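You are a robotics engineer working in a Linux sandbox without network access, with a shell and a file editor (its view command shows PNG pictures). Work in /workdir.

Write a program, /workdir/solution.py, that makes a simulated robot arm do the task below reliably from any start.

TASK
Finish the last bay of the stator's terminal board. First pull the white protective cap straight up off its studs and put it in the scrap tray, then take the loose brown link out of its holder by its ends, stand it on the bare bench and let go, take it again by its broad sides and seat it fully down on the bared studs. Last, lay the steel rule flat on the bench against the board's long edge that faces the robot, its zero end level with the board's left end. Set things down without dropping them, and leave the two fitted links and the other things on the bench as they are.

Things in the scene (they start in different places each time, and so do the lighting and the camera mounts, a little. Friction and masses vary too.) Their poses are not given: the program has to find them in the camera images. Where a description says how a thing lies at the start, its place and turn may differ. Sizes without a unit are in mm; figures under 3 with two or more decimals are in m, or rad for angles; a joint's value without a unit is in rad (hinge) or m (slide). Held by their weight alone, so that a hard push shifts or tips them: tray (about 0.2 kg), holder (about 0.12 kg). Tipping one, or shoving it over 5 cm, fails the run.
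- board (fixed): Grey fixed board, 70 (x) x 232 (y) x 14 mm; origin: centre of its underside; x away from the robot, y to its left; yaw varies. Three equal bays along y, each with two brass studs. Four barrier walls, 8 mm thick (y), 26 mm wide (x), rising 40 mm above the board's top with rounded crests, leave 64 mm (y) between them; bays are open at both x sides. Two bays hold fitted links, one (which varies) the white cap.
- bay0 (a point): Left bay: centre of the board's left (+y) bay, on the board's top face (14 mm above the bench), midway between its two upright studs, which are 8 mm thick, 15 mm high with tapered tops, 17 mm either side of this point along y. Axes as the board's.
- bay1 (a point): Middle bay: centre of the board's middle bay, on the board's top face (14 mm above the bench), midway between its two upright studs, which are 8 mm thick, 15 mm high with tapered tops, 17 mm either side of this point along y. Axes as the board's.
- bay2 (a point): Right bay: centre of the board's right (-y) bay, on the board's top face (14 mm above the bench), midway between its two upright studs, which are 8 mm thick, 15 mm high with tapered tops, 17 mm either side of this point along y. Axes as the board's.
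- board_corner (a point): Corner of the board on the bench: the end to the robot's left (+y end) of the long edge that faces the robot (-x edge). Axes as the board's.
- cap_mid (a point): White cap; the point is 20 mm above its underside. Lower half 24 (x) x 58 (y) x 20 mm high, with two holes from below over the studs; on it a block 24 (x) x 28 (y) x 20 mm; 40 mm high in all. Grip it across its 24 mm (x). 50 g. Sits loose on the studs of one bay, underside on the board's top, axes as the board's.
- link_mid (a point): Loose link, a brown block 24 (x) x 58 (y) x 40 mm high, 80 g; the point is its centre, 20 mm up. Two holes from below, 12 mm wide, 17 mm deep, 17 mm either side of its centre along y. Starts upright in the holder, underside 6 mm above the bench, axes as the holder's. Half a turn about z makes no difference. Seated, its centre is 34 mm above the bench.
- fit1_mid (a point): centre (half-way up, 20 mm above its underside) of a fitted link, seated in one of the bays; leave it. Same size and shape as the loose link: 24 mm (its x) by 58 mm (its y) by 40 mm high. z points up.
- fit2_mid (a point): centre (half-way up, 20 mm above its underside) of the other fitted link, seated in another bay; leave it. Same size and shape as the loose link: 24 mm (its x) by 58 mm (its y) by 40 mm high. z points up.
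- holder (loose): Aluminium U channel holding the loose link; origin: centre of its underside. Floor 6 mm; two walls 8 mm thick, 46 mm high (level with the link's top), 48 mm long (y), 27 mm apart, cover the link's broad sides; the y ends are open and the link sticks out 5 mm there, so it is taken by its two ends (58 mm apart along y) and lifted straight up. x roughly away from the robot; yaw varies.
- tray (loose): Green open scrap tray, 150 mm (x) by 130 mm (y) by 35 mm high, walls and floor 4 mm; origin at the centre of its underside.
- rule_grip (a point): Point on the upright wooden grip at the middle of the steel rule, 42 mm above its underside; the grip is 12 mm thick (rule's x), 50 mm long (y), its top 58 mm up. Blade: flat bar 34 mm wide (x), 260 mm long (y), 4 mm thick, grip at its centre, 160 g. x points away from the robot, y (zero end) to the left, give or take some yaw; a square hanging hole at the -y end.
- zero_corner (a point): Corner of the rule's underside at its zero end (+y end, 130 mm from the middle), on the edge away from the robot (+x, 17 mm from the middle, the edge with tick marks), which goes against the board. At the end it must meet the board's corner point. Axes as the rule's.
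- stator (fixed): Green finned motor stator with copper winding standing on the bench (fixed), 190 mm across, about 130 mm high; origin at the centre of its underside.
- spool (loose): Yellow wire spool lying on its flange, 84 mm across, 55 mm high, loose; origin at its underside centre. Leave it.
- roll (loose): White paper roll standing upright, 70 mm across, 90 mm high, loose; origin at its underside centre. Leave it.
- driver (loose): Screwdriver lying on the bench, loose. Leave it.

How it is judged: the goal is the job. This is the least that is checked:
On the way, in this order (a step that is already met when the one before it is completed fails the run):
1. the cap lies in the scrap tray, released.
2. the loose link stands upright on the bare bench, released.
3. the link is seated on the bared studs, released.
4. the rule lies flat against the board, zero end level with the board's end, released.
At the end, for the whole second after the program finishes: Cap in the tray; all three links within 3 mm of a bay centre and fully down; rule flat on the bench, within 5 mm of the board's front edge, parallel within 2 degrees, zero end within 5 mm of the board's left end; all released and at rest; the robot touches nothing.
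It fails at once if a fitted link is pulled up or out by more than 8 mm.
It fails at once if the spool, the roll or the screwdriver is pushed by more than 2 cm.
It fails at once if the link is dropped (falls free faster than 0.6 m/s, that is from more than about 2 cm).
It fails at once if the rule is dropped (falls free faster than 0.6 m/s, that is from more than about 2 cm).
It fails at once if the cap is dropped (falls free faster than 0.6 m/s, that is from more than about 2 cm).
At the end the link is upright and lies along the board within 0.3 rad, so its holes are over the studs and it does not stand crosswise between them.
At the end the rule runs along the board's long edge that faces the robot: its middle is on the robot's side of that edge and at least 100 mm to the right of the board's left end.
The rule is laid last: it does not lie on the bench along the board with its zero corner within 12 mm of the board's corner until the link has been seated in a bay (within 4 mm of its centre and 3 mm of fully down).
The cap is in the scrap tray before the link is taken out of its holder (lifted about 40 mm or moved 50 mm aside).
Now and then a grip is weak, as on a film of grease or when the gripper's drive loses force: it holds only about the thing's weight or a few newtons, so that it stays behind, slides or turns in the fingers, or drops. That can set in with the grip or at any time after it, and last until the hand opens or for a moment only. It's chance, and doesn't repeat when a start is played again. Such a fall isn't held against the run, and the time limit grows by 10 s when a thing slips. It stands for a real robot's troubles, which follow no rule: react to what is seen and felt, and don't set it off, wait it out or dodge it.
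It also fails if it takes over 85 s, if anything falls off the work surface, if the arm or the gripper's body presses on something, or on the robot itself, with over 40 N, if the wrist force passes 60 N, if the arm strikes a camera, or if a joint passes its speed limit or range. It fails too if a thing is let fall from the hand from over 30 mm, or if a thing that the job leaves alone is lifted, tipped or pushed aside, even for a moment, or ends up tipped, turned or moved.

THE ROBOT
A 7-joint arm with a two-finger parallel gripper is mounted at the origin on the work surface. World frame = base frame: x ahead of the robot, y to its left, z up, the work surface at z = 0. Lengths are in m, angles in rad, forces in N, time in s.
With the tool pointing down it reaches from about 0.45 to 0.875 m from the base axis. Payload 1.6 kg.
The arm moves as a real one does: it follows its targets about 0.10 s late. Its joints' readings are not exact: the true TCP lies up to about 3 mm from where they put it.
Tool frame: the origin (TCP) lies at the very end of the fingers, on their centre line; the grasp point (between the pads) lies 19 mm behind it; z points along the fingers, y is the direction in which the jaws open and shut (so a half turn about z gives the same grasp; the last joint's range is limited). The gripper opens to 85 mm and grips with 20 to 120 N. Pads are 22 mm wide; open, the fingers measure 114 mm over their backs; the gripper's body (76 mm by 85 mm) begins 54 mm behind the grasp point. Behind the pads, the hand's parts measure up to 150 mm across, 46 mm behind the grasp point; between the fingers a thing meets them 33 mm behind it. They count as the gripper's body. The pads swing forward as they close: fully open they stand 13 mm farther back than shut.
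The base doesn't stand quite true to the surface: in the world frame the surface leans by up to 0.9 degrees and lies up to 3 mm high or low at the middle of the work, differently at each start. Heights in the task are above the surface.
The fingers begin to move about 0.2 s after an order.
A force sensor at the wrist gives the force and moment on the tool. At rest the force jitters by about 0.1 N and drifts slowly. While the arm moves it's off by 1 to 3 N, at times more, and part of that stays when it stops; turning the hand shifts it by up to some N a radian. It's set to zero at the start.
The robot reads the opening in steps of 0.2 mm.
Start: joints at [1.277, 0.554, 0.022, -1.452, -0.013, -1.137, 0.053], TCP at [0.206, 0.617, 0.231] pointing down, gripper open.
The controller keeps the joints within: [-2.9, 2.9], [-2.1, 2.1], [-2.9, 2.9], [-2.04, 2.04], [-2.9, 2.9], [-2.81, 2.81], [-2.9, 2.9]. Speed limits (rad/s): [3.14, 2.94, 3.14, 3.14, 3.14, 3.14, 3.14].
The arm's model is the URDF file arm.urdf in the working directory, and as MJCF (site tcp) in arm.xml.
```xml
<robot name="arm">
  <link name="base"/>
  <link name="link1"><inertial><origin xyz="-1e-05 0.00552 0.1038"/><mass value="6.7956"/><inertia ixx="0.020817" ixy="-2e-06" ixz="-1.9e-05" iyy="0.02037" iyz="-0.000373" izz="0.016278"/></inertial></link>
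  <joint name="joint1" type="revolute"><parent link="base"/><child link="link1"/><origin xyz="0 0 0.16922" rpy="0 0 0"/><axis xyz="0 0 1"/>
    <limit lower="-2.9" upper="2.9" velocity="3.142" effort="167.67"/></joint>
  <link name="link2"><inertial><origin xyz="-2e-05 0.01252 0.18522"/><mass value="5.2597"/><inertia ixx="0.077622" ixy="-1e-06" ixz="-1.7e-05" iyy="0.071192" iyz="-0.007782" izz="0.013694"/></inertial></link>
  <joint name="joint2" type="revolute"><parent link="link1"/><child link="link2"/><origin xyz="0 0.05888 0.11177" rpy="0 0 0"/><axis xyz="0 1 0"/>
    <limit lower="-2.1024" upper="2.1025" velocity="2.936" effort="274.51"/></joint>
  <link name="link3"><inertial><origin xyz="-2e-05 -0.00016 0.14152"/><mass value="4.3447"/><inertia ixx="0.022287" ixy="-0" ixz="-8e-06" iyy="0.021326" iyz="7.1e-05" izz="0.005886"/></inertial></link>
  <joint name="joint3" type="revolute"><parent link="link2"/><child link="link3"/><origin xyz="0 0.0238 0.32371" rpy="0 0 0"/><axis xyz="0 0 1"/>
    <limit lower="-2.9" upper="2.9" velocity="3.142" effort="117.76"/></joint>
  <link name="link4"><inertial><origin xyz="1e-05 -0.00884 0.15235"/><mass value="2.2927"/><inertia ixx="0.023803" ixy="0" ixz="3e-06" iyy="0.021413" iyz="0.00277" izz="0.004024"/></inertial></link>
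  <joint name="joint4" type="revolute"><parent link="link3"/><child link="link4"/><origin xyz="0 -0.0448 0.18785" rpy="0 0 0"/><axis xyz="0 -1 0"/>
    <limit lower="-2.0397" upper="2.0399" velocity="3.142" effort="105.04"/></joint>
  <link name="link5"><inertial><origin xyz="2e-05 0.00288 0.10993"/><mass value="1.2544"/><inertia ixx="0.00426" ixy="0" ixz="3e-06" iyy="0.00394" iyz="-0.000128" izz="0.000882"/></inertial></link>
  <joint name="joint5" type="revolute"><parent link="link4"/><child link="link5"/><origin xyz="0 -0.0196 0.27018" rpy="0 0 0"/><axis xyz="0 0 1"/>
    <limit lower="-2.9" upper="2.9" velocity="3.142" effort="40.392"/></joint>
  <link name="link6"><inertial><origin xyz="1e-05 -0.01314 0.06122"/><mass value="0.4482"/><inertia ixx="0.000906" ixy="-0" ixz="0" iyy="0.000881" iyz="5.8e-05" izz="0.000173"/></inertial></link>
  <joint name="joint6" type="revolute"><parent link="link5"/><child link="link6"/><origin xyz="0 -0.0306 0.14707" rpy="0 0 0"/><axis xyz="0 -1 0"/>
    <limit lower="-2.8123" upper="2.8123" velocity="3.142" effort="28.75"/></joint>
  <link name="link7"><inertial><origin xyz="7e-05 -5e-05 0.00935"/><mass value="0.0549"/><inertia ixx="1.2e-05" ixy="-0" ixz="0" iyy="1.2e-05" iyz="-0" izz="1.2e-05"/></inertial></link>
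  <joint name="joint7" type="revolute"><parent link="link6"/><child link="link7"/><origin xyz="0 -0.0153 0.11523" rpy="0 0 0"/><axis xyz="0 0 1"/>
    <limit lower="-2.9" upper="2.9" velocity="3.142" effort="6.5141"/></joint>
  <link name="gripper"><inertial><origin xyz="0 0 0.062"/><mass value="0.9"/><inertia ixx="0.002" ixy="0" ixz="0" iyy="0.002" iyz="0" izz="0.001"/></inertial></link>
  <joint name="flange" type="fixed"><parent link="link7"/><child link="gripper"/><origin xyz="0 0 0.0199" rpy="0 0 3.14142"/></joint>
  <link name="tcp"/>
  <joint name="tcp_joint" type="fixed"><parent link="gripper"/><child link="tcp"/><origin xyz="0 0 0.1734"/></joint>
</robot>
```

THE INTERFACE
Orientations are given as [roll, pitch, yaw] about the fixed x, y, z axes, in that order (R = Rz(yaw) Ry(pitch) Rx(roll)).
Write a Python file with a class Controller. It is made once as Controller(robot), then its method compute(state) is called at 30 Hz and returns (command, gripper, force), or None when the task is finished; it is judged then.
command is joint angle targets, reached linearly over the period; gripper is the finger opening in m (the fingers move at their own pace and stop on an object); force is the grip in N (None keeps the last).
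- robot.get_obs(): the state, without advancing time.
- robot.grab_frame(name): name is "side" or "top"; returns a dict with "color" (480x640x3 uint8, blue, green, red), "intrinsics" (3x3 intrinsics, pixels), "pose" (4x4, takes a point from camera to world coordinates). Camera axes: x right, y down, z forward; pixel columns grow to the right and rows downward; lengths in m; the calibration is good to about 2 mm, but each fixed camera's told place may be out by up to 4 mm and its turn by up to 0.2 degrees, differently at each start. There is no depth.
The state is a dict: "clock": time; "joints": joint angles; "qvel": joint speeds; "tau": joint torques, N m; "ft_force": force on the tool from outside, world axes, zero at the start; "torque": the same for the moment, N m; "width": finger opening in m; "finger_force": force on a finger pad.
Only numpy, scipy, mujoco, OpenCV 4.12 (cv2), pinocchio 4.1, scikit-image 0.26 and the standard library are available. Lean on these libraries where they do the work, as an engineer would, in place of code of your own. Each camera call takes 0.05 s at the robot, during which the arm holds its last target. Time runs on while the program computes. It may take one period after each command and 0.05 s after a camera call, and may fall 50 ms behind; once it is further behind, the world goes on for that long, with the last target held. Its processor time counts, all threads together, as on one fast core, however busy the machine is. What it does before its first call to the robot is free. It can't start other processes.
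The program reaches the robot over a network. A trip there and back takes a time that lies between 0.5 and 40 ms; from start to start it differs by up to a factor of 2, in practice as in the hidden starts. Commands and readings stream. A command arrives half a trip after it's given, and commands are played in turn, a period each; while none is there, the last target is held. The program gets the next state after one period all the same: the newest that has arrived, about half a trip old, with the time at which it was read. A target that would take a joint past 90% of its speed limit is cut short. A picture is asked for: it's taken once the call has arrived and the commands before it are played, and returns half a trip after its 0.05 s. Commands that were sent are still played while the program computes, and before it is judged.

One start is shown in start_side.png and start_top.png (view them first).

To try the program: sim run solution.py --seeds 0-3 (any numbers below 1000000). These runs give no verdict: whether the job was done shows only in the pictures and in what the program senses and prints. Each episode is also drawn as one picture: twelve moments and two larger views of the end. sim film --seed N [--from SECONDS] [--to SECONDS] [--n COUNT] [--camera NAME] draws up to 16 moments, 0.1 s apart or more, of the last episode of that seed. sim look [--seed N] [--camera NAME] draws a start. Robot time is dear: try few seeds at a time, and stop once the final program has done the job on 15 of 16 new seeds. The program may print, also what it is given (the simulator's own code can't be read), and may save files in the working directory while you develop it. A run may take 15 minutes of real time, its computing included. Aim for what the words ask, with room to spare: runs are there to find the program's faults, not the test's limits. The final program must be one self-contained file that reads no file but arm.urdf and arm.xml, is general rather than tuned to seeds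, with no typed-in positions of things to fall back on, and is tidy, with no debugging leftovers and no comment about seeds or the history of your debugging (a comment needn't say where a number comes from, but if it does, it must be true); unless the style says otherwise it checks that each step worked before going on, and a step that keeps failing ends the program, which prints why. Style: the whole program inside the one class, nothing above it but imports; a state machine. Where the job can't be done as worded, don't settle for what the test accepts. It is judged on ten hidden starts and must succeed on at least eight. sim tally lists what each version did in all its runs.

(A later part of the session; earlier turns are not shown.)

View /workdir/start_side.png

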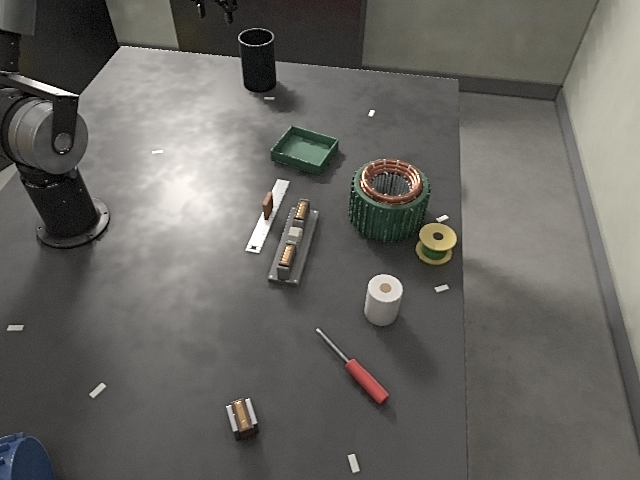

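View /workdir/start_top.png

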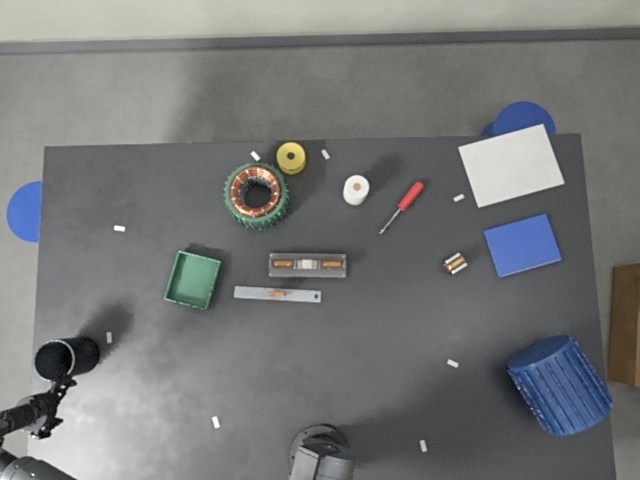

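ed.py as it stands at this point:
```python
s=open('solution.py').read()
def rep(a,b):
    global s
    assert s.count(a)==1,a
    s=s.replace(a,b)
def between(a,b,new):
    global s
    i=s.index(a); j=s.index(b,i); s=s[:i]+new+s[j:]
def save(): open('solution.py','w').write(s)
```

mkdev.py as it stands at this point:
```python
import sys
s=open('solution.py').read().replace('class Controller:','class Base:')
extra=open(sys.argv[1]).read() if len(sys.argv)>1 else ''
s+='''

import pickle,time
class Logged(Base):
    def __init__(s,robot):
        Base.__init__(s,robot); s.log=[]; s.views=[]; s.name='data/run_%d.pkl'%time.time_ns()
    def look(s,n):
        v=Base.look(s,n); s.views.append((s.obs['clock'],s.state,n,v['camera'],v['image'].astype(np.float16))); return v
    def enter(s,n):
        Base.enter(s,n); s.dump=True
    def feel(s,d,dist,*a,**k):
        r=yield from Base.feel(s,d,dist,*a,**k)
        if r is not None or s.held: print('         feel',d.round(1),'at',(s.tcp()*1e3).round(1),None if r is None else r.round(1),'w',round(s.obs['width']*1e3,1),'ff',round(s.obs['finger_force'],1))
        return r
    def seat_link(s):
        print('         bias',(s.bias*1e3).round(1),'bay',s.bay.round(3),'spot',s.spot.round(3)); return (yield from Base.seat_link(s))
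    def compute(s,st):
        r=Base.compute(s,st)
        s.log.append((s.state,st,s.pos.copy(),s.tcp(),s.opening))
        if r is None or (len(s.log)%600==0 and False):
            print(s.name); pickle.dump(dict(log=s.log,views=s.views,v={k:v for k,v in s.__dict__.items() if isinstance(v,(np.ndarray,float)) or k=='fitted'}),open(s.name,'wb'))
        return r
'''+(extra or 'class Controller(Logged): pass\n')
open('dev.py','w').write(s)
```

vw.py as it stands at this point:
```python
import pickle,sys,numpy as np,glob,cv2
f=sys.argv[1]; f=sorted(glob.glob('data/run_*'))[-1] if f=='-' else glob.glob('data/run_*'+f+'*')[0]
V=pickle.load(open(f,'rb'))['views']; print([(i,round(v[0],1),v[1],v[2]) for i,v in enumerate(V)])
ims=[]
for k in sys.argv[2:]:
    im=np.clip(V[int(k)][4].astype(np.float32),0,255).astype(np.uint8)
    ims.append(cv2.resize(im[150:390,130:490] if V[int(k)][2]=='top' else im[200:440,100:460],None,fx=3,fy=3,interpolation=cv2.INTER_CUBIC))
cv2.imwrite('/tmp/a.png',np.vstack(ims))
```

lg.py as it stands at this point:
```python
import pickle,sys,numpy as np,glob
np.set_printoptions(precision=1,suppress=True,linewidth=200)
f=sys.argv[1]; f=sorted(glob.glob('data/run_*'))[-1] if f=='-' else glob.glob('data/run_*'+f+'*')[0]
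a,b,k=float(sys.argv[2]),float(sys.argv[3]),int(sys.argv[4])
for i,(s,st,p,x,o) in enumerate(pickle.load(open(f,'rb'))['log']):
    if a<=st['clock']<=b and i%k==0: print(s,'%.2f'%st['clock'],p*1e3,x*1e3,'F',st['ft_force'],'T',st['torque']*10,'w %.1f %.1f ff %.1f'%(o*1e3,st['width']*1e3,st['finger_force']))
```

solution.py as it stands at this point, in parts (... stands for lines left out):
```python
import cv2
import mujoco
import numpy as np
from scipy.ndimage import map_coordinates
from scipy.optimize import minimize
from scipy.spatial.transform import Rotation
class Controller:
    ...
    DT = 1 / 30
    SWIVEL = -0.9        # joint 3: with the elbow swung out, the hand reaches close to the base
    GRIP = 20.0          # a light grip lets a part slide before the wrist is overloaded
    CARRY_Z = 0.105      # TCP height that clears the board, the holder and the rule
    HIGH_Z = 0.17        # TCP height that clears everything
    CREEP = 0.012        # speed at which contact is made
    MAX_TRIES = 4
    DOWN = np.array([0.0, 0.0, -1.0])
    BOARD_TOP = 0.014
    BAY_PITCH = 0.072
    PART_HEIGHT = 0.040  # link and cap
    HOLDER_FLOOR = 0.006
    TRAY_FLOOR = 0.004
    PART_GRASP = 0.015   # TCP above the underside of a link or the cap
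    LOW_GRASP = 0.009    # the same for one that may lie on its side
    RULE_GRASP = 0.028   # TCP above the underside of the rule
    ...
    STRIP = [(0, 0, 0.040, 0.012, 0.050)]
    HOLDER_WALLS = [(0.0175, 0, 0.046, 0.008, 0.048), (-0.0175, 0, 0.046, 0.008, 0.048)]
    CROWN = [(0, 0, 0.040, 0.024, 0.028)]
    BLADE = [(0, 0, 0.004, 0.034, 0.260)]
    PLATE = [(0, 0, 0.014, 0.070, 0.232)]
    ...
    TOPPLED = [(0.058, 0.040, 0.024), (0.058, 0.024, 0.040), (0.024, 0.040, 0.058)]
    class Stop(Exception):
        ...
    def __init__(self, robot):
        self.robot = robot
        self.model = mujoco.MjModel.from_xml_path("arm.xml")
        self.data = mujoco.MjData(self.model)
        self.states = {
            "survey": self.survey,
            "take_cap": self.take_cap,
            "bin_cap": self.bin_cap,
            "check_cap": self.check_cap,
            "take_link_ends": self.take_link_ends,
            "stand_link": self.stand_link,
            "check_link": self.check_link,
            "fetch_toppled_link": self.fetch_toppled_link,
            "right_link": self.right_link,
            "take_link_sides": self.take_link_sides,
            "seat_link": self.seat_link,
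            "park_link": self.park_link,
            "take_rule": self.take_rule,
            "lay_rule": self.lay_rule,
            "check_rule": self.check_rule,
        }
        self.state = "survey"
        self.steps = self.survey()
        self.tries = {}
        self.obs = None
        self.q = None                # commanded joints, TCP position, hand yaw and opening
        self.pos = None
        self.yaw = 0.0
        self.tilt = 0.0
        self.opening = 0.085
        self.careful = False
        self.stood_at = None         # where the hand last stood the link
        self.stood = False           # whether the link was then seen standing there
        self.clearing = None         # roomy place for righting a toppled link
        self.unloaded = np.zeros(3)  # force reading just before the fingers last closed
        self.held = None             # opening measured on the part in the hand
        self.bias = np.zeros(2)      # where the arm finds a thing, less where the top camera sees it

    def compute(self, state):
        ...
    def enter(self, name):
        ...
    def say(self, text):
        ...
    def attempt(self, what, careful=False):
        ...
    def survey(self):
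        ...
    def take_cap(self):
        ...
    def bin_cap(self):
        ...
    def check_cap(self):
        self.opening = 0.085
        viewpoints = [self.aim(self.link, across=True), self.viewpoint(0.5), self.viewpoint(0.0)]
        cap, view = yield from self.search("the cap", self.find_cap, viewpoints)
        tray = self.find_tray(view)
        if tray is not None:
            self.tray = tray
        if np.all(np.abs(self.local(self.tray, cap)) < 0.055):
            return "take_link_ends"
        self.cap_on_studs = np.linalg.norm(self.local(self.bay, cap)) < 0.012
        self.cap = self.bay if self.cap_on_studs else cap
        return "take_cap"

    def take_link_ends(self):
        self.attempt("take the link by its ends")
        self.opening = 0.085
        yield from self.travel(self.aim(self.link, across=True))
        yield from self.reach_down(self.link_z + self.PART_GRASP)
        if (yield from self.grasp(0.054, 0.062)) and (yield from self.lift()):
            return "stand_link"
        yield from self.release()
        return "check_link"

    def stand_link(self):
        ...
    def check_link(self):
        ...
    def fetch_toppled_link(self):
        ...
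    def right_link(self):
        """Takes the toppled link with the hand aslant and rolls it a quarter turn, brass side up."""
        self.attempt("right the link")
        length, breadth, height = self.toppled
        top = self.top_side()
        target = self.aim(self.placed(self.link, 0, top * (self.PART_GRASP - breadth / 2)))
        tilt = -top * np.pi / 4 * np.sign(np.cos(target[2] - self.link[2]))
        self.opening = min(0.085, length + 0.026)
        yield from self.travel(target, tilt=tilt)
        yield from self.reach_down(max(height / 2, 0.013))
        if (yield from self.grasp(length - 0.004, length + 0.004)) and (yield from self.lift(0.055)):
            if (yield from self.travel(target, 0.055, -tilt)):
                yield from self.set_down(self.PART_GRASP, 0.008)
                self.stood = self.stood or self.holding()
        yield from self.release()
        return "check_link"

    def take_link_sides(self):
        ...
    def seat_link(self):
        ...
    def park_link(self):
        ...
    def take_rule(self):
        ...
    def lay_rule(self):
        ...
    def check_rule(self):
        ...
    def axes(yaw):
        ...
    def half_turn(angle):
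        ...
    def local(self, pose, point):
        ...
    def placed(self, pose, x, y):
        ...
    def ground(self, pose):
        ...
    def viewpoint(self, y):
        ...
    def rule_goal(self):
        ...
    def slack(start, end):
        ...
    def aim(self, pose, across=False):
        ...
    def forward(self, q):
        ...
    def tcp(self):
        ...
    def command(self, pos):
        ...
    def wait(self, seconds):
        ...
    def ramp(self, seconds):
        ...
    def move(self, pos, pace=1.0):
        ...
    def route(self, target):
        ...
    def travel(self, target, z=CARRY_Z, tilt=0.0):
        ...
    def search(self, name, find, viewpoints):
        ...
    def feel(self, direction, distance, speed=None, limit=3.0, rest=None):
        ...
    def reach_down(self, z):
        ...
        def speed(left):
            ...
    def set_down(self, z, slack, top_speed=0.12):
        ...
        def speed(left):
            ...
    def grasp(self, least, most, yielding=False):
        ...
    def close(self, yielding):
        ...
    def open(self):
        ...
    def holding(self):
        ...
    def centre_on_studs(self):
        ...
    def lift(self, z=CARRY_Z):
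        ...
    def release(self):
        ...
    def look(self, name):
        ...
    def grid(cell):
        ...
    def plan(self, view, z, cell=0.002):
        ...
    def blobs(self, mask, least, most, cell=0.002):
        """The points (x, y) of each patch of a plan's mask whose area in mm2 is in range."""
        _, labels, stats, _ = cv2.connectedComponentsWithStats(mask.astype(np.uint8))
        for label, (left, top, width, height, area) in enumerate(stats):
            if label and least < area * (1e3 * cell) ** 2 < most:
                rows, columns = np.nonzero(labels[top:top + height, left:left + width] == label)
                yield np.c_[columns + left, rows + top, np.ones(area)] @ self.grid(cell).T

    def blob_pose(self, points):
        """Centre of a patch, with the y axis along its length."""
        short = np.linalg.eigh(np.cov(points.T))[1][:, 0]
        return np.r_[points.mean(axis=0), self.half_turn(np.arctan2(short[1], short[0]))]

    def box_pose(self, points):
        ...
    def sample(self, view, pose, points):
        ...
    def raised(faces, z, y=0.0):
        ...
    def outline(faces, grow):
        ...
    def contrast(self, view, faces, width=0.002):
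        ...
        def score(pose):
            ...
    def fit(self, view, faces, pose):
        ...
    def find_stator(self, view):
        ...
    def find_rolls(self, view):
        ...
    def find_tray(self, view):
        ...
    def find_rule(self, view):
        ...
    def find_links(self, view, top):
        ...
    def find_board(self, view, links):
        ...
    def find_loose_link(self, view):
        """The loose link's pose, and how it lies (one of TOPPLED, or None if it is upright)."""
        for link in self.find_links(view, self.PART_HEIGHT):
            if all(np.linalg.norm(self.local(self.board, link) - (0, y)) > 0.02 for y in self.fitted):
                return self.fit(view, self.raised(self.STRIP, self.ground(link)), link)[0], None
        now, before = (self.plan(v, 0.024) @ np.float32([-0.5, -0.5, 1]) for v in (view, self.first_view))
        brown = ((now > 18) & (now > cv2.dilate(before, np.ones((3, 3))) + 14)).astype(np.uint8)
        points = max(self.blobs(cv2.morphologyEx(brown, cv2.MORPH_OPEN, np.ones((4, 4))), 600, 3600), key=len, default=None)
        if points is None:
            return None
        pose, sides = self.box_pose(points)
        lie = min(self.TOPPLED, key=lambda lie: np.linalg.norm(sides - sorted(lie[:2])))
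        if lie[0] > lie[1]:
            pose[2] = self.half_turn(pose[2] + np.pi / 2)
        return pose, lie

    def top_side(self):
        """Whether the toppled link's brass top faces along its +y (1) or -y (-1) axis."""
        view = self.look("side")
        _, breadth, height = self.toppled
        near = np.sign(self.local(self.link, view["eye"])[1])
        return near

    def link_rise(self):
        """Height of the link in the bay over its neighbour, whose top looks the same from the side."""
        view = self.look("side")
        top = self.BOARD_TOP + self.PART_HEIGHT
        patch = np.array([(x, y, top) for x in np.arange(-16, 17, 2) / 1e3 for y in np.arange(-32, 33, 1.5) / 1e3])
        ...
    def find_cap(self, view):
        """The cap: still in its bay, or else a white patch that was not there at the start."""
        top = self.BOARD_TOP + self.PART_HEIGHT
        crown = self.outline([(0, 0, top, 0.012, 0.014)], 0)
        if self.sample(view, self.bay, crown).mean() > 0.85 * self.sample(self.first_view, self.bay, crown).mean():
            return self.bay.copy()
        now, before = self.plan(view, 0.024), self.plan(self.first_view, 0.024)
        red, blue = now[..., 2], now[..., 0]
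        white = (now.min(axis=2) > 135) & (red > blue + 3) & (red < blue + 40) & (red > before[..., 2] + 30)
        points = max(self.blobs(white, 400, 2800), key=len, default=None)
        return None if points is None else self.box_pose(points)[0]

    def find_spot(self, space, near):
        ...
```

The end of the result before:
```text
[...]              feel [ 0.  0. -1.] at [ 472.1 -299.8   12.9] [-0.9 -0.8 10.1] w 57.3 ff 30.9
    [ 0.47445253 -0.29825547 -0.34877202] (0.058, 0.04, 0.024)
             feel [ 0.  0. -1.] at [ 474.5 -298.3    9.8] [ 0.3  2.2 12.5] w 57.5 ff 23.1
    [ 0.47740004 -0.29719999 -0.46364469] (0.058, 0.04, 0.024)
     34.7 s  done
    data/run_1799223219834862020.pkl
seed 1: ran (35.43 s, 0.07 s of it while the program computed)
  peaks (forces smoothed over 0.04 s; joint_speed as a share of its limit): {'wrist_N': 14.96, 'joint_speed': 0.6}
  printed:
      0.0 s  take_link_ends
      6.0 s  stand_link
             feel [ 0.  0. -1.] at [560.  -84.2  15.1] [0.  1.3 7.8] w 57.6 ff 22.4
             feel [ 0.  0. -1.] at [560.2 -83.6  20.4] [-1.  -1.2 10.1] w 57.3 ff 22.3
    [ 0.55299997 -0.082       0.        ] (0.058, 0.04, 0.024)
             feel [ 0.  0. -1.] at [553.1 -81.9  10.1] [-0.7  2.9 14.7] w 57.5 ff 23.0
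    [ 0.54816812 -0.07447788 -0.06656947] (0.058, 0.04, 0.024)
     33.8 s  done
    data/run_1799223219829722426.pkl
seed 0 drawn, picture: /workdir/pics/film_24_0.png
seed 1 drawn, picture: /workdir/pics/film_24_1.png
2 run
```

```bash
cd /workdir; cat > vs.py <<'E'
import pickle,glob,numpy as np,cv2
rows=[]
for f in ('834862020','829722426'):
    D=pickle.load(open(glob.glob('data/run_*'+f+'*')[0],'rb')); V=D['views']; print([(round(v[0],1),v[2]) for v in V])
    S=[i for i,v in enumerate(V) if v[2]=='side'][-2:]; row=[]
    for i,L in zip(S,(D['v']['L1'],D['v']['L2'])):
        for k in (i,i-1):
            h=V[k][3]@np.r_[L[:2],.012,1]; u,v=(h[:2]/h[2]).astype(int)
            im=V[k][4].astype(np.float32)[v-24:v+24,u-24:u+24]
            row.append(cv2.resize(np.clip(im*1.4,0,255).astype(np.uint8),None,fx=9,fy=9,interpolation=cv2.INTER_CUBIC))
            if k==i: print(im[16:40,24].round().astype(int).T)
    rows.append(np.hstack(row))
cv2.imwrite('/tmp/a.png',np.vstack(rows))
E
python vs.py
```

View /tmp/a.png

```text
[(0.0, 'top'), (23.5, 'top'), (23.5, 'side'), (34.7, 'top'), (34.7, 'side')]
[[ 86  87  85  83  82  82  68  99 149  85  74  76  78  81  79  80  82  81
   58  28  50  30  26  21]
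 [ 91  93  91  88  88  87  74 103 153  90  79  82  84  86  85  86  87  88
   67  40  62  43  37  30]
 [108 110 108 106 105 103  90 118 165 105  96  98 100 103 102 102 103 103
   82  54  75  55  47  37]]
[[ 93  93  91  90  92  88  88  68 106 136  95  88  88  90  90  90  93  93
   95  96  58  19  42  38]
 [ 98  97  96  96  96  93  93  74 110 140 100  93  94  96  95  95  98  98
  100 100  62  23  45  40]
 [116 116 115 115 115 111 111  93 128 156 118 112 113 115 114 114 116 116
  116 115  76  36  56  49]]
[(0.0, 'top'), (22.7, 'top'), (22.7, 'side'), (33.8, 'top'), (33.8, 'side')]
[[113 102 100  95  96  97  99  94  90  92  95  97  96 102 111  62  23  63
   35  28  11  30  55  62]
 [116 109 109 104 105 106 108 103 100 102 104 107 106 111 119  71  34  73
   46  37  18  34  57  62]
 [132 130 135 134 137 137 139 134 130 132 135 138 136 139 145  94  52  88
   57  47  25  39  61  64]]
[[ 87 101  98  94  94  97  93  95  92  95  95  96  96 100 109  92  30  16
   20  18  20  18  33  50]
 [ 91 107 107 102 103 106 102 104 101 104 104 105 106 109 117  99  36  22
   25  23  24  20  34  51]
 [104 127 132 132 134 137 133 135 132 135 135 136 136 137 143 122  56  39
   39  35  34  28  39  54]]
```

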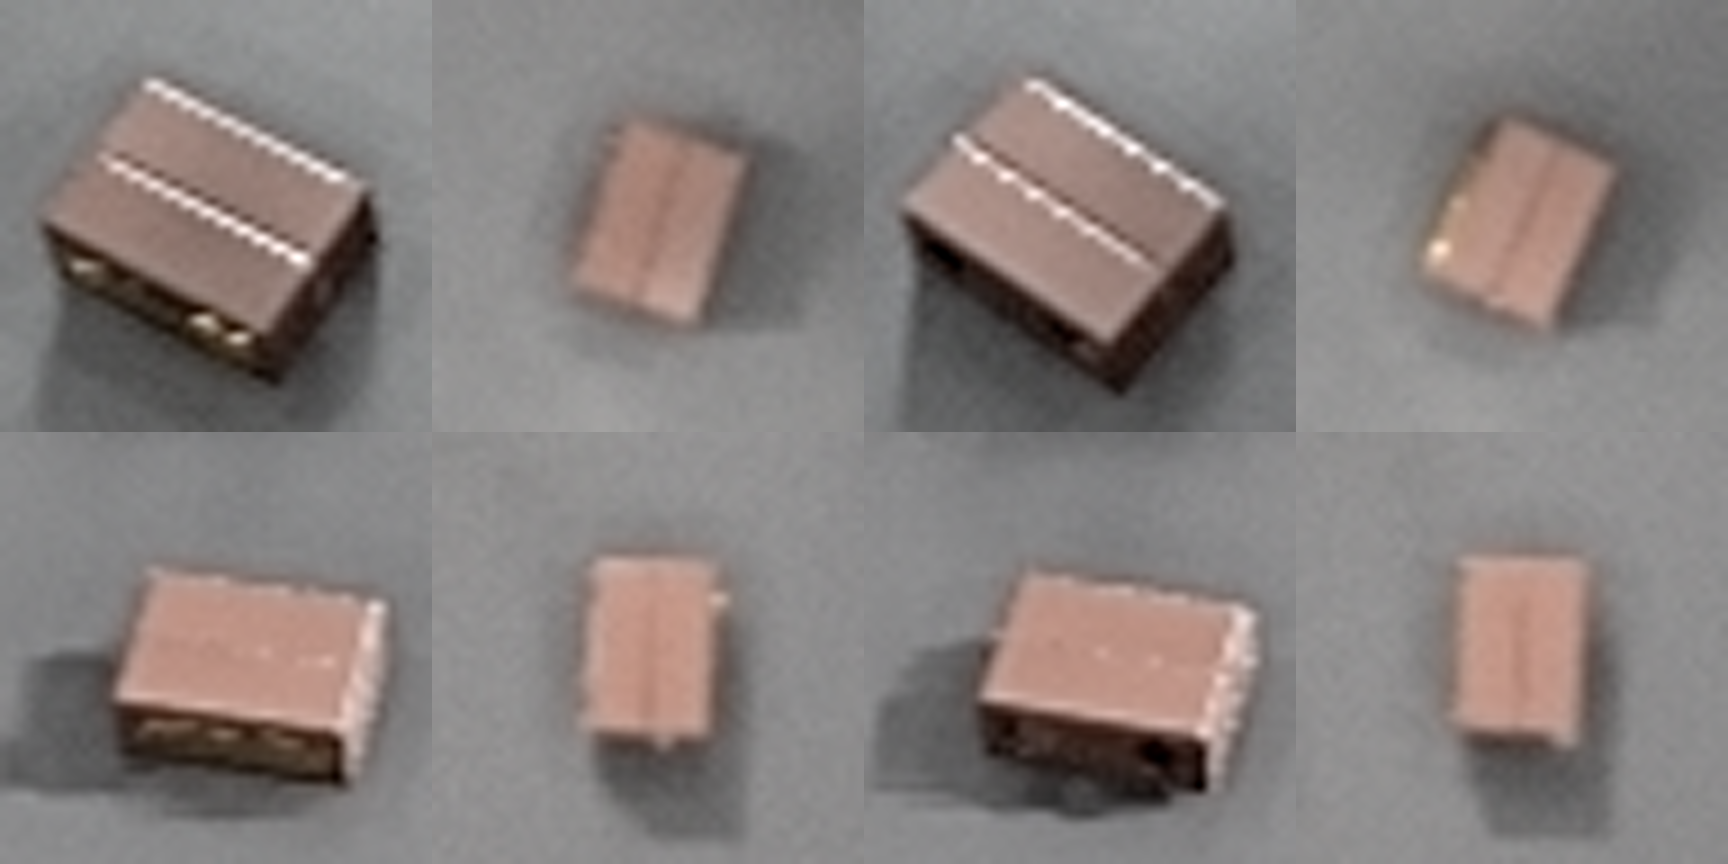

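```bash
cd /workdir; python - <<'E'
from ed import *
rep('''        near = np.sign(self.local(self.link, view["eye"])[1])
        return near
''','''        near = np.sign(self.local(self.link, view["eye"])[1])
        view["bright"] = view["image"] @ np.float32([-0.73, 1, -0.27])    # zero on grey and on brown
        face = np.array([(x, near * breadth / 2, z) for x in np.linspace(-0.4, 0.4, 15) * length
                         for z in np.linspace(0.3, 0.7, 5) * height])
        shifts = np.arange(-0.012, 0.013, 0.002)
        brass = max(self.sample(view, self.link + (dx, dy, 0), face).mean() for dx in shifts for dy in shifts)
        return near if brass > self.BRASS_TINT else -near
''')
rep("        _, breadth, height = self.toppled\n","        length, breadth, height = self.toppled\n")
save()
E
cat > vs2.py <<'E'
import pickle,glob,numpy as np,cv2
from solution import Controller
c=Controller(None)
for f in ('834862020','829722426'):
    D=pickle.load(open(glob.glob('data/run_*'+f+'*')[0],'rb')); V=D['views']
    S=[i for i,v in enumerate(V) if v[2]=='side'][-2:]
    for i,L in zip(S,(D['v']['L1'],D['v']['L2'])):
      out=[]
      for w in ([-.73,1,-.27],[-.65,1,-.35],[-.8,1,-.2]):
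        view=dict(camera=V[i][3],bright=V[i][4].astype(np.float32)@np.float32(w))
        face = np.array([(x, -.02, z) for x in np.linspace(-0.4, 0.4, 15) * .058 for z in np.linspace(0.3, 0.7, 5) * .024]); sh=np.arange(-0.012, 0.013, 0.002)
        out.append(max(c.sample(view, L + (dx, dy, 0), face).mean() for dx in sh for dy in sh))
      print(np.round(out,1))
E
python vs2.py
```

```text
[3.7 2.4 5. ]
[-0.1 -0.1  0.6]
[3.3 1.6 4.9]
[-0.4 -0.8  1.3]
```

```bash
cd /workdir; python - <<'E'
from ed import *
rep("self.BRASS_TINT","1.6")
save()
E
mk(){ cat > t.py <<E
class Controller(Logged):
    def compute(s,st):
        r=Logged.compute(s,st)
        if s.state=='$1' and r:
            s.k=getattr(s,'k',0)+1
            if $2<=s.k<$2+6: return r[0],$3,r[2]
        return r
    def find_loose_link(s,v):
        r=Logged.find_loose_link(s,v); print('   link',r); return r
    def find_cap(s,v):
        r=Logged.find_cap(s,v); print('   cap',r); return r
E
python mkdev.py t.py; cp dev.py $4; }
mk stand_link 20 .07 dA.py; mk bin_cap 12 .04 dB.py; mk lay_rule 8 .03 dC.py
cat > t.py <<'E'
class Controller(Logged):
    def seat_link(s):
        s.n=getattr(s,'n',0)+1; b=s.bias.copy()
        if s.n==1:
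            t=s.aim(s.placed(s.bay,.008,0)); yield from s.travel(t); yield from s.set_down(.029,.005,.03); yield from s.release(); return 'check_link'
        if s.n==2: s.bias=b+(.003,.007)
        r=yield from Logged.seat_link(s); s.bias=b; return r
E
python mkdev.py t.py; cp dev.py dD.py
sim run dA.py --seeds 2; sim run dB.py --seeds 5;  sim run dC.py --seeds 7; sim run dD.py --seeds 6
```

```text
seed 2: ran (75.03 s, 0.06 s of it while the program computed)
  peaks (forces smoothed over 0.04 s; joint_speed as a share of its limit): {'wrist_N': 15.91, 'joint_speed': 0.61}
  printed:
      0.0 s  take_cap
             feel [ 1.  -0.1  0. ] at [701.8  12.   33.6] [-4.9  0.6 -1.5] w 23.6 ff 19.8
             feel [-1.   0.1 -0. ] at [697.5  13.3  34.7] [ 3.8 -2.7 -1.1] w 23.6 ff 20.0
      8.7 s  bin_cap
             feel [ 0.  0. -1.] at [486.6 325.7  21.2] [-1.4  0.7 11.9] w 23.6 ff 21.7
     13.7 s  check_cap
       cap [ 0.4958846   0.33557692 -0.26625264]
     16.4 s  take_link_ends
     20.2 s  stand_link
     21.9 s  the thing has slipped out of the fingers
     22.9 s  check_link
       link (array([ 0.56200004, -0.082     , -1.57079633]), (0.058, 0.04, 0.024))
     23.9 s  fetch_toppled_link
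             feel [ 0.  0. -1.] at [ 513.2 -259.4    7.7] [ 0.3  2.3 13.7] w 57.5 ff 22.6
     35.5 s  check_link
       link (array([ 0.51494122, -0.26423532, -0.24497927]), (0.058, 0.04, 0.024))
     36.5 s  right_link
             feel [ 0.  0. -1.] at [ 507.1 -268.    16.5] [-0.8 -0.4  8.1] w 57.3 ff 22.8
     46.9 s  check_link
       link (array([ 0.51192098, -0.26467921,  1.32695394]), None)
     48.3 s  take_link_sides
     53.8 s  seat_link
             bias [-6.8  0.9] bay [ 0.706  0.012 -0.127] spot [ 0.588 -0.032 -0.127]
             feel [ 0.  0. -1.] at [699.7  12.5  32.8] [-1.8  0.4 10.9] w 23.6 ff 21.7
     60.1 s  check_link
       link (array([ 0.70653494,  0.01052188, -0.14738161]), None)
     61.3 s  the link stands 1.0 mm above its neighbour
     61.3 s  take_rule
     65.8 s  lay_rule
             feel [ 0.  0. -1.] at [640.5   5.7  29. ] [-0.2  0.7  9.1] w 11.7 ff 22.5
             feel [ 1.  -0.1  0. ] at [646.4   4.5  30.5] [-3.5  1.2  0.3] w 11.7 ff 21.9
             feel [ 0.  0. -1.] at [646.5   5.2  28.9] [-2.4  0.8 13.4] w 11.7 ff 24.0
     72.2 s  check_rule
     73.6 s  rule off by -1.2 mm across, -0.9 mm along, 0.3 deg
     73.6 s  done
    data/run_1799223290216223860.pkl
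seed 2 drawn, picture: /workdir/pics/film_25_2.png
1 run
seed 5: ran (46.78 s, 0.05 s of it while the program computed)
  peaks (forces smoothed over 0.04 s; joint_speed as a share of its limit): {'wrist_N': 5.04, 'joint_speed': 0.61}
  printed:
      0.0 s  take_cap
             feel [ 1.  -0.1  0. ] at [628.9 -21.4  32.1] [-4.2  2.2 -0.3] w 23.6 ff 20.0
             feel [-1.   0.1 -0. ] at [624.8 -20.1  32.8] [ 3.2 -1.8 -0.9] w 23.6 ff 20.0
      9.1 s  bin_cap
     10.8 s  the thing has slipped out of the fingers
     11.5 s  check_cap
       cap [ 0.46850005  0.2335     -0.78539936]
     13.9 s  take_cap
     21.8 s  the fingers closed to 0.0 mm, which does not fit
     22.8 s  check_cap
       cap [ 0.47050005  0.23449998 -0.78539878]
     24.4 s  take_cap
     32.3 s  the fingers closed to 0.0 mm, which does not fit
     33.2 s  check_cap
       cap [ 0.47050003  0.23349999 -0.78539876]
     34.9 s  take_cap
     42.8 s  the fingers closed to 0.0 mm, which does not fit
     43.7 s  check_cap
       cap [ 0.47050003  0.23349999 -0.78539876]
     45.3 s  take_cap
    Stopped in take_cap: could not take the cap in 4 tries
    data/run_1799223369953499563.pkl
seed 5 drawn, picture: /workdir/pics/film_26_5.png
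1 run
seed 7: ran (62.15 s, 0.05 s of it while the program computed)
  peaks (forces smoothed over 0.04 s; joint_speed as a share of its limit): {'wrist_N': 22.92, 'joint_speed': 0.59}
  printed:
      0.0 s  take_cap
             feel [ 1.  -0.1  0. ] at [516.3  53.   33.6] [-4.2 -0.6 -0.3] w 23.6 ff 19.8
             feel [-1.   0.1 -0. ] at [511.9  54.7  34.1] [ 3.6 -1.3 -0.7] w 23.6 ff 19.8
      8.8 s  bin_cap
             feel [ 0.  0. -1.] at [440.2 443.3  15.1] [-2.3  0.3 12.8] w 23.8 ff 21.7
     14.4 s  check_cap
       cap [0.44400001 0.456      0.        ]
     17.1 s  take_link_ends
     21.0 s  stand_link
             feel [ 0.  0. -1.] at [600.1 -64.1  17.9] [-0.4  1.2  8.5] w 57.6 ff 22.7
     25.5 s  check_link
       link (array([ 0.60456175, -0.06583941, -0.07863167]), None)
     26.5 s  take_link_sides
     31.5 s  seat_link
             bias [-4.   1.7] bay [ 0.518  0.053 -0.084] spot [ 0.604 -0.064 -0.084]
             feel [ 0.  0. -1.] at [514.4  54.9  29.9] [-0.7  1.6 14.1] w 23.6 ff 23.9
     36.9 s  check_link
       link (array([ 0.51850614,  0.05439131, -0.06498007]), None)
     37.9 s  the link stands -1.0 mm above its neighbour
     37.9 s  take_rule
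     42.8 s  lay_rule
     44.3 s  the thing has slipped out of the fingers
     44.9 s  check_rule
     46.2 s  rule off by -0.7 mm across, -207.0 mm along, 0.0 deg
     46.2 s  take_rule
     53.0 s  lay_rule
             feel [ 0.  0. -1.] at [461.4 117.7  30.6] [-2.5  3.3 21.2] w 11.7 ff 22.6
             feel [ 1.  -0.1  0. ] at [467.2 116.7  32.1] [-4.6  1.3  0.2] w 11.7 ff 19.8
             feel [ 0.  0. -1.] at [467.2 118.   30.7] [-1.9  3.5 13.4] w 11.7 ff 21.7
     59.4 s  check_rule
     60.7 s  rule off by -0.7 mm across, 1.5 mm along, 0.4 deg
     60.7 s  done
    data/run_1799223414076002762.pkl
seed 7 drawn, picture: /workdir/pics/film_27_7.png
1 run
seed 6: ran (50.27 s, 0.05 s of it while the program computed)
  peaks (forces smoothed over 0.04 s; joint_speed as a share of its limit): {'wrist_N': 24.94, 'joint_speed': 0.62}
  printed:
      0.0 s  take_cap
             feel [ 1. -0.  0.] at [542.8  75.8  32.3] [-4.5  1.2 -0.1] w 23.6 ff 19.9
             feel [-1.  0. -0.] at [538.6  77.1  32.8] [ 4.3 -2.3 -0.7] w 23.6 ff 19.8
      9.1 s  bin_cap
             feel [ 0.  0. -1.] at [525.8 358.   20.3] [-0.3  0.6  8.5] w 23.6 ff 21.2
     13.8 s  check_cap
     16.9 s  take_link_ends
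     20.8 s  stand_link
             feel [ 0.  0. -1.] at [ 503.  -120.7   14.9] [ 0.2  1.1 12.3] w 57.6 ff 23.2
     25.5 s  check_link
     26.5 s  take_link_sides
     31.5 s  seat_link
             feel [ 0.  0. -1.] at [549.8  77.3  44.2] [0.3 0.2 6.7] w 23.6 ff 23.3
     36.2 s  check_link
     37.3 s  the link stands -0.5 mm above its neighbour
     37.3 s  take_rule
     41.7 s  lay_rule
             feel [ 0.  0. -1.] at [482.6  66.7  27.7] [-0.8  2.1 13.3] w 11.7 ff 21.6
             feel [ 1. -0.  0.] at [488.2  66.   29.2] [-4.   1.1  0.5] w 11.7 ff 19.9
             feel [ 0.  0. -1.] at [488.3  66.9  27.6] [-2.1  2.5 13.7] w 11.7 ff 22.7
     47.5 s  check_rule
     48.8 s  rule off by -1.0 mm across, -0.4 mm along, 0.3 deg
     48.8 s  done
    data/run_1799223491737981760.pkl
seed 6 drawn, picture: /workdir/pics/film_28_6.png
1 run
```

```bash
cd /workdir; python vw.py 953499563 1; cp /tmp/a.png /tmp/b.png;  python lg.py 953499563 17 22 10; sim film --seed 6 --from 34.6 --to 37.4 --n 6; python vw.py 737981760 3 4
```

View /tmp/b.png

View /tmp/a.png

```text
[(0, 0.0, 'survey', 'top'), (1, 13.9, 'check_cap', 'top'), (2, 24.4, 'check_cap', 'top'), (3, 34.9, 'check_cap', 'top'), (4, 45.3, 'check_cap', 'top')]
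take_cap 17.32 [468.1 233.5  28.7] [468.1 233.6  31.8] F [ 0.3 -0.2  0.5] T [ 0.1 -0.3 -0.1] w 85.0 85.0 ff 0.0
take_cap 17.65 [468.1 233.5  21.4] [468.  233.6  24.4] F [ 0.1 -0.1 -0.2] T [ 0.1 -0.3 -0. ] w 85.0 85.0 ff 0.0
take_cap 17.98 [468.1 233.5  14.1] [468.  233.6  17.1] F [ 0.7  0.1 -0.3] T [ 0.1 -0.3 -0.1] w 85.0 85.0 ff 0.0
take_cap 18.32 [468.1 233.5   9. ] [468.  233.5   9.8] F [0.2 0.2 0. ] T [ 0.1 -0.5 -0.2] w 85.0 85.0 ff 0.0
take_cap 18.65 [468.1 233.5   9. ] [468.  233.4   8.7] F [ 0.6 -0.   0.1] T [ 0.2 -0.3 -0. ] w 79.0 85.0 ff 0.0
take_cap 18.98 [468.1 233.5   9. ] [467.9 233.4   8.7] F [0.6 0.1 0.1] T [ 0.1 -0.1 -0.2] w 69.0 76.3 ff 0.0
take_cap 19.32 [468.1 233.5   9. ] [468.  233.5   8.9] F [ 0.5 -0.   0. ] T [ 0.1 -0.1 -0.1] w 59.0 66.3 ff 0.0
take_cap 19.65 [468.1 233.5   9. ] [468.  233.5   9. ] F [0.6 0.1 0. ] T [ 0.1 -0.4 -0. ] w 49.0 56.3 ff 0.0
take_cap 19.98 [468.1 233.5   9. ] [468.  233.5   9. ] F [0.6 0.  0.1] T [ 0.1 -0.3  0.1] w 39.0 46.4 ff 0.0
take_cap 20.32 [468.1 233.5   9. ] [468.  233.5   9. ] F [ 0.7 -0.   0.1] T [-0.  -0.3 -0. ] w 29.0 36.4 ff 0.0
take_cap 20.65 [468.1 233.5   9. ] [468.  233.5   9. ] F [ 0.7 -0.   0.1] T [ 0.1 -0.2  0. ] w 19.0 26.4 ff 0.0
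take_cap 20.98 [468.1 233.5   9. ] [468.  233.5   9. ] F [0.7 0.  0.1] T [-0.1 -0.2  0. ] w 9.0 16.3 ff 0.0
take_cap 21.32 [468.1 233.5   9. ] [468.  233.5   9. ] F [ 0.7 -0.1  0. ] T [-0.1 -0.4  0.1] w 0.0 6.3 ff 0.0
take_cap 21.65 [468.1 233.5   9. ] [468.  233.5   9. ] F [0.6 0.  0.1] T [ 0.  -0.3 -0.2] w 0.0 0.0 ff 0.0
take_cap 21.98 [468.1 233.5   9. ] [468.  233.6   9. ] F [ 0.7 -0.1  0.1] T [ 0.1 -0.3  0.1] w 18.0 0.0 ff 0.0
picture: /workdir/pics/part_1_6.png
[(0, 0.0, 'survey', 'top'), (1, 16.9, 'check_cap', 'top'), (2, 26.5, 'check_link', 'top'), (3, 37.3, 'check_link', 'top'), (4, 37.3, 'check_link', 'side'), (5, 48.8, 'check_rule', 'top')]
```

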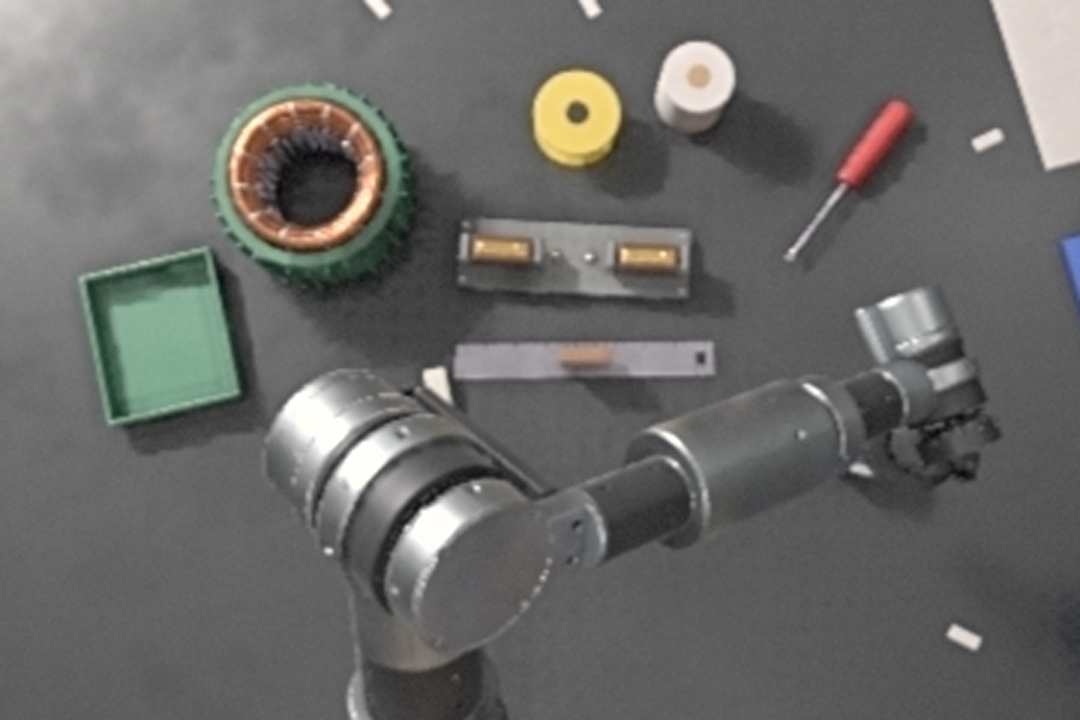

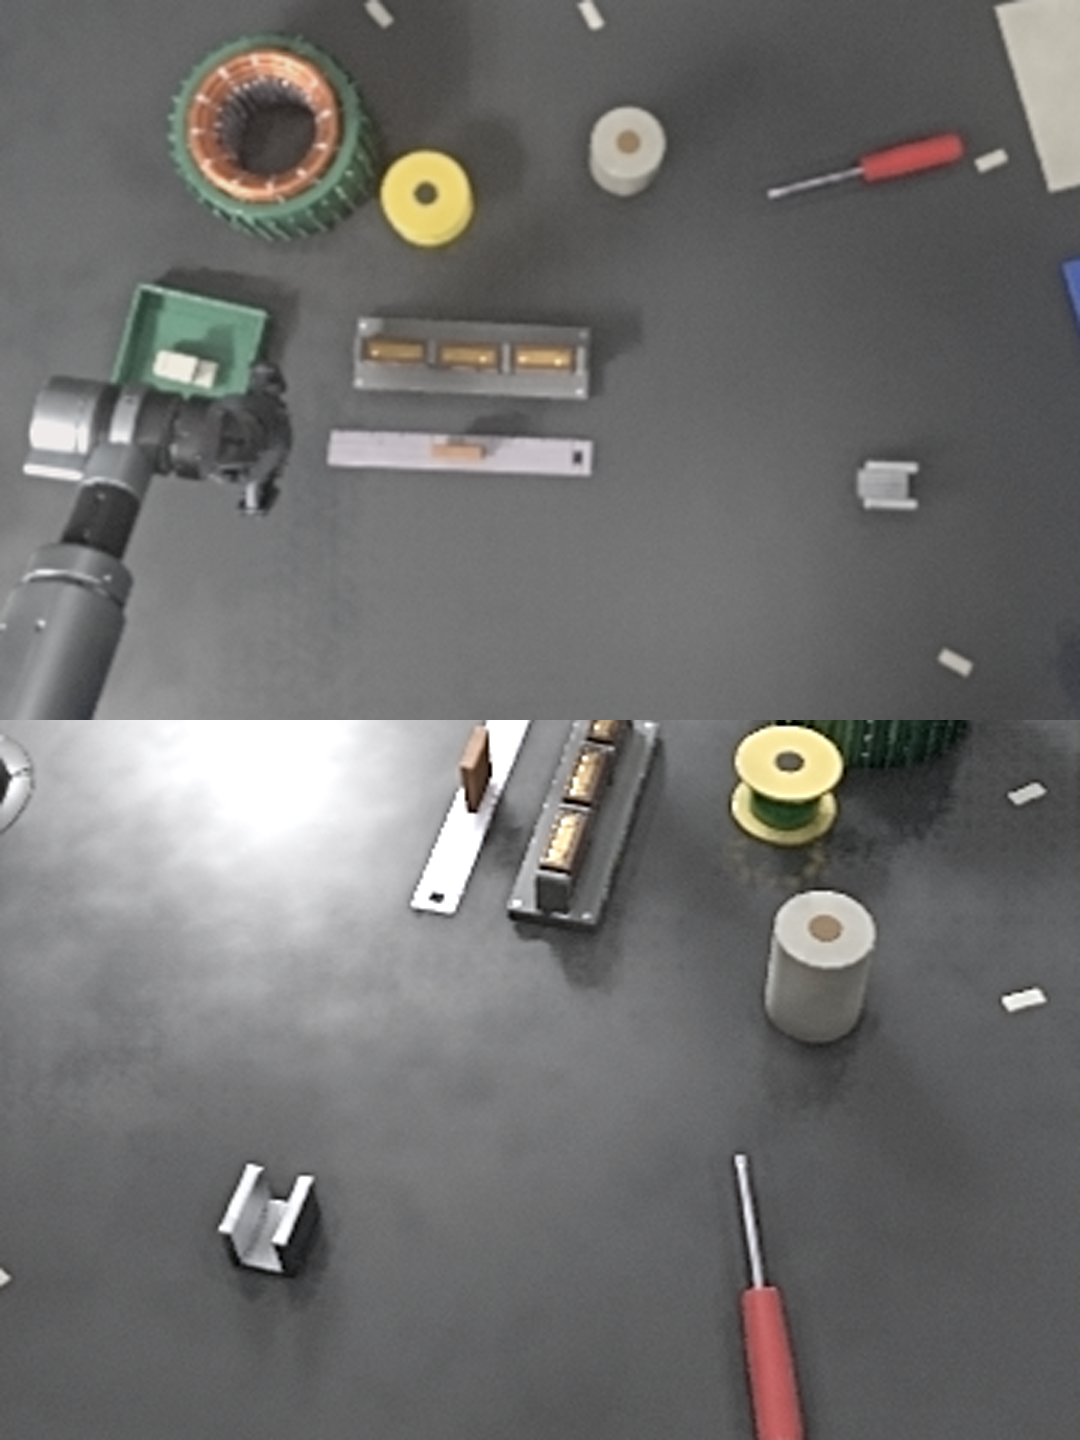

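```bash
cd /workdir; python - <<'E'
from ed import *
rep('''    def blob_pose(''','''    def in_sight(self, view, points):
        """Whether the camera sees a patch on the bench well clear of the arm."""
        ray = np.r_[points.mean(axis=0), 0.024] - view["eye"]
        tcp = self.tcp()
        joints = np.vstack([self.data.xpos[2:], tcp])
        radii = np.r_[[0.10] * 3, [0.08] * (len(joints) - 3)]
        arm = np.vstack([np.linspace(a, b, 8) for a, b in zip(joints, joints[1:])])
        gaps = np.linalg.norm(np.cross(arm - view["eye"], ray), axis=1) / np.linalg.norm(ray)
        return np.all(gaps > np.repeat(radii[:-1], 8))

    def largest(self, view, mask, least, most):
        """The largest patch of a size in range that is in plain sight, or None."""
        return max((points for points in self.blobs(mask, least, most) if self.in_sight(view, points)),
                   key=len, default=None)

    def blob_pose(''')
rep("points = max(self.blobs(white, 400, 2800), key=len, default=None)","points = self.largest(view, white, 400, 2800)")
rep("points = max(self.blobs(cv2.morphologyEx(brown, cv2.MORPH_OPEN, np.ones((4, 4))), 600, 3600), key=len, default=None)","points = self.largest(view, cv2.morphologyEx(brown, cv2.MORPH_OPEN, np.ones((4, 4))), 600, 3600)")
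rep("self.viewpoint(0.5), self.viewpoint(0.0)]","self.viewpoint(-0.42), self.viewpoint(0.5)]")
rep("self.set_down(self.PART_GRASP, 0.008)","self.set_down(self.PART_GRASP, 0.010)")
save()
E
cat > occ.py <<'E'
import pickle,glob,numpy as np,cv2
from solution import Controller
c=Controller(None); ims=[]
for f,k in (('953499563',1),('737981760',1),('737981760',2),('216223860',1)):
    D=pickle.load(open(glob.glob('data/run_*'+f+'*')[0],'rb')); v=D['views'][k]
    c.obs=[l[1] for l in D['log'] if l[1]['clock']==v[0]][0]; P=v[3]
    view=dict(camera=P,image=v[4].astype(np.float32),eye=-np.linalg.solve(P[:,:3],P[:,3]))
    im=np.clip(c.plan(view,.024),0,255).astype(np.uint8)
    for r in range(0,370,6):
        for cc in range(0,620,6):
            if not c.in_sight(view,(c.grid(.002)@[cc,r,1])[None]): im[r:r+2,cc:cc+2]=(0,0,255)
    ims.append(im)
cv2.imwrite('/tmp/a.png',np.vstack([np.hstack(ims[:2]),np.hstack(ims[2:])]))
E
python occ.py
```

View /tmp/a.png

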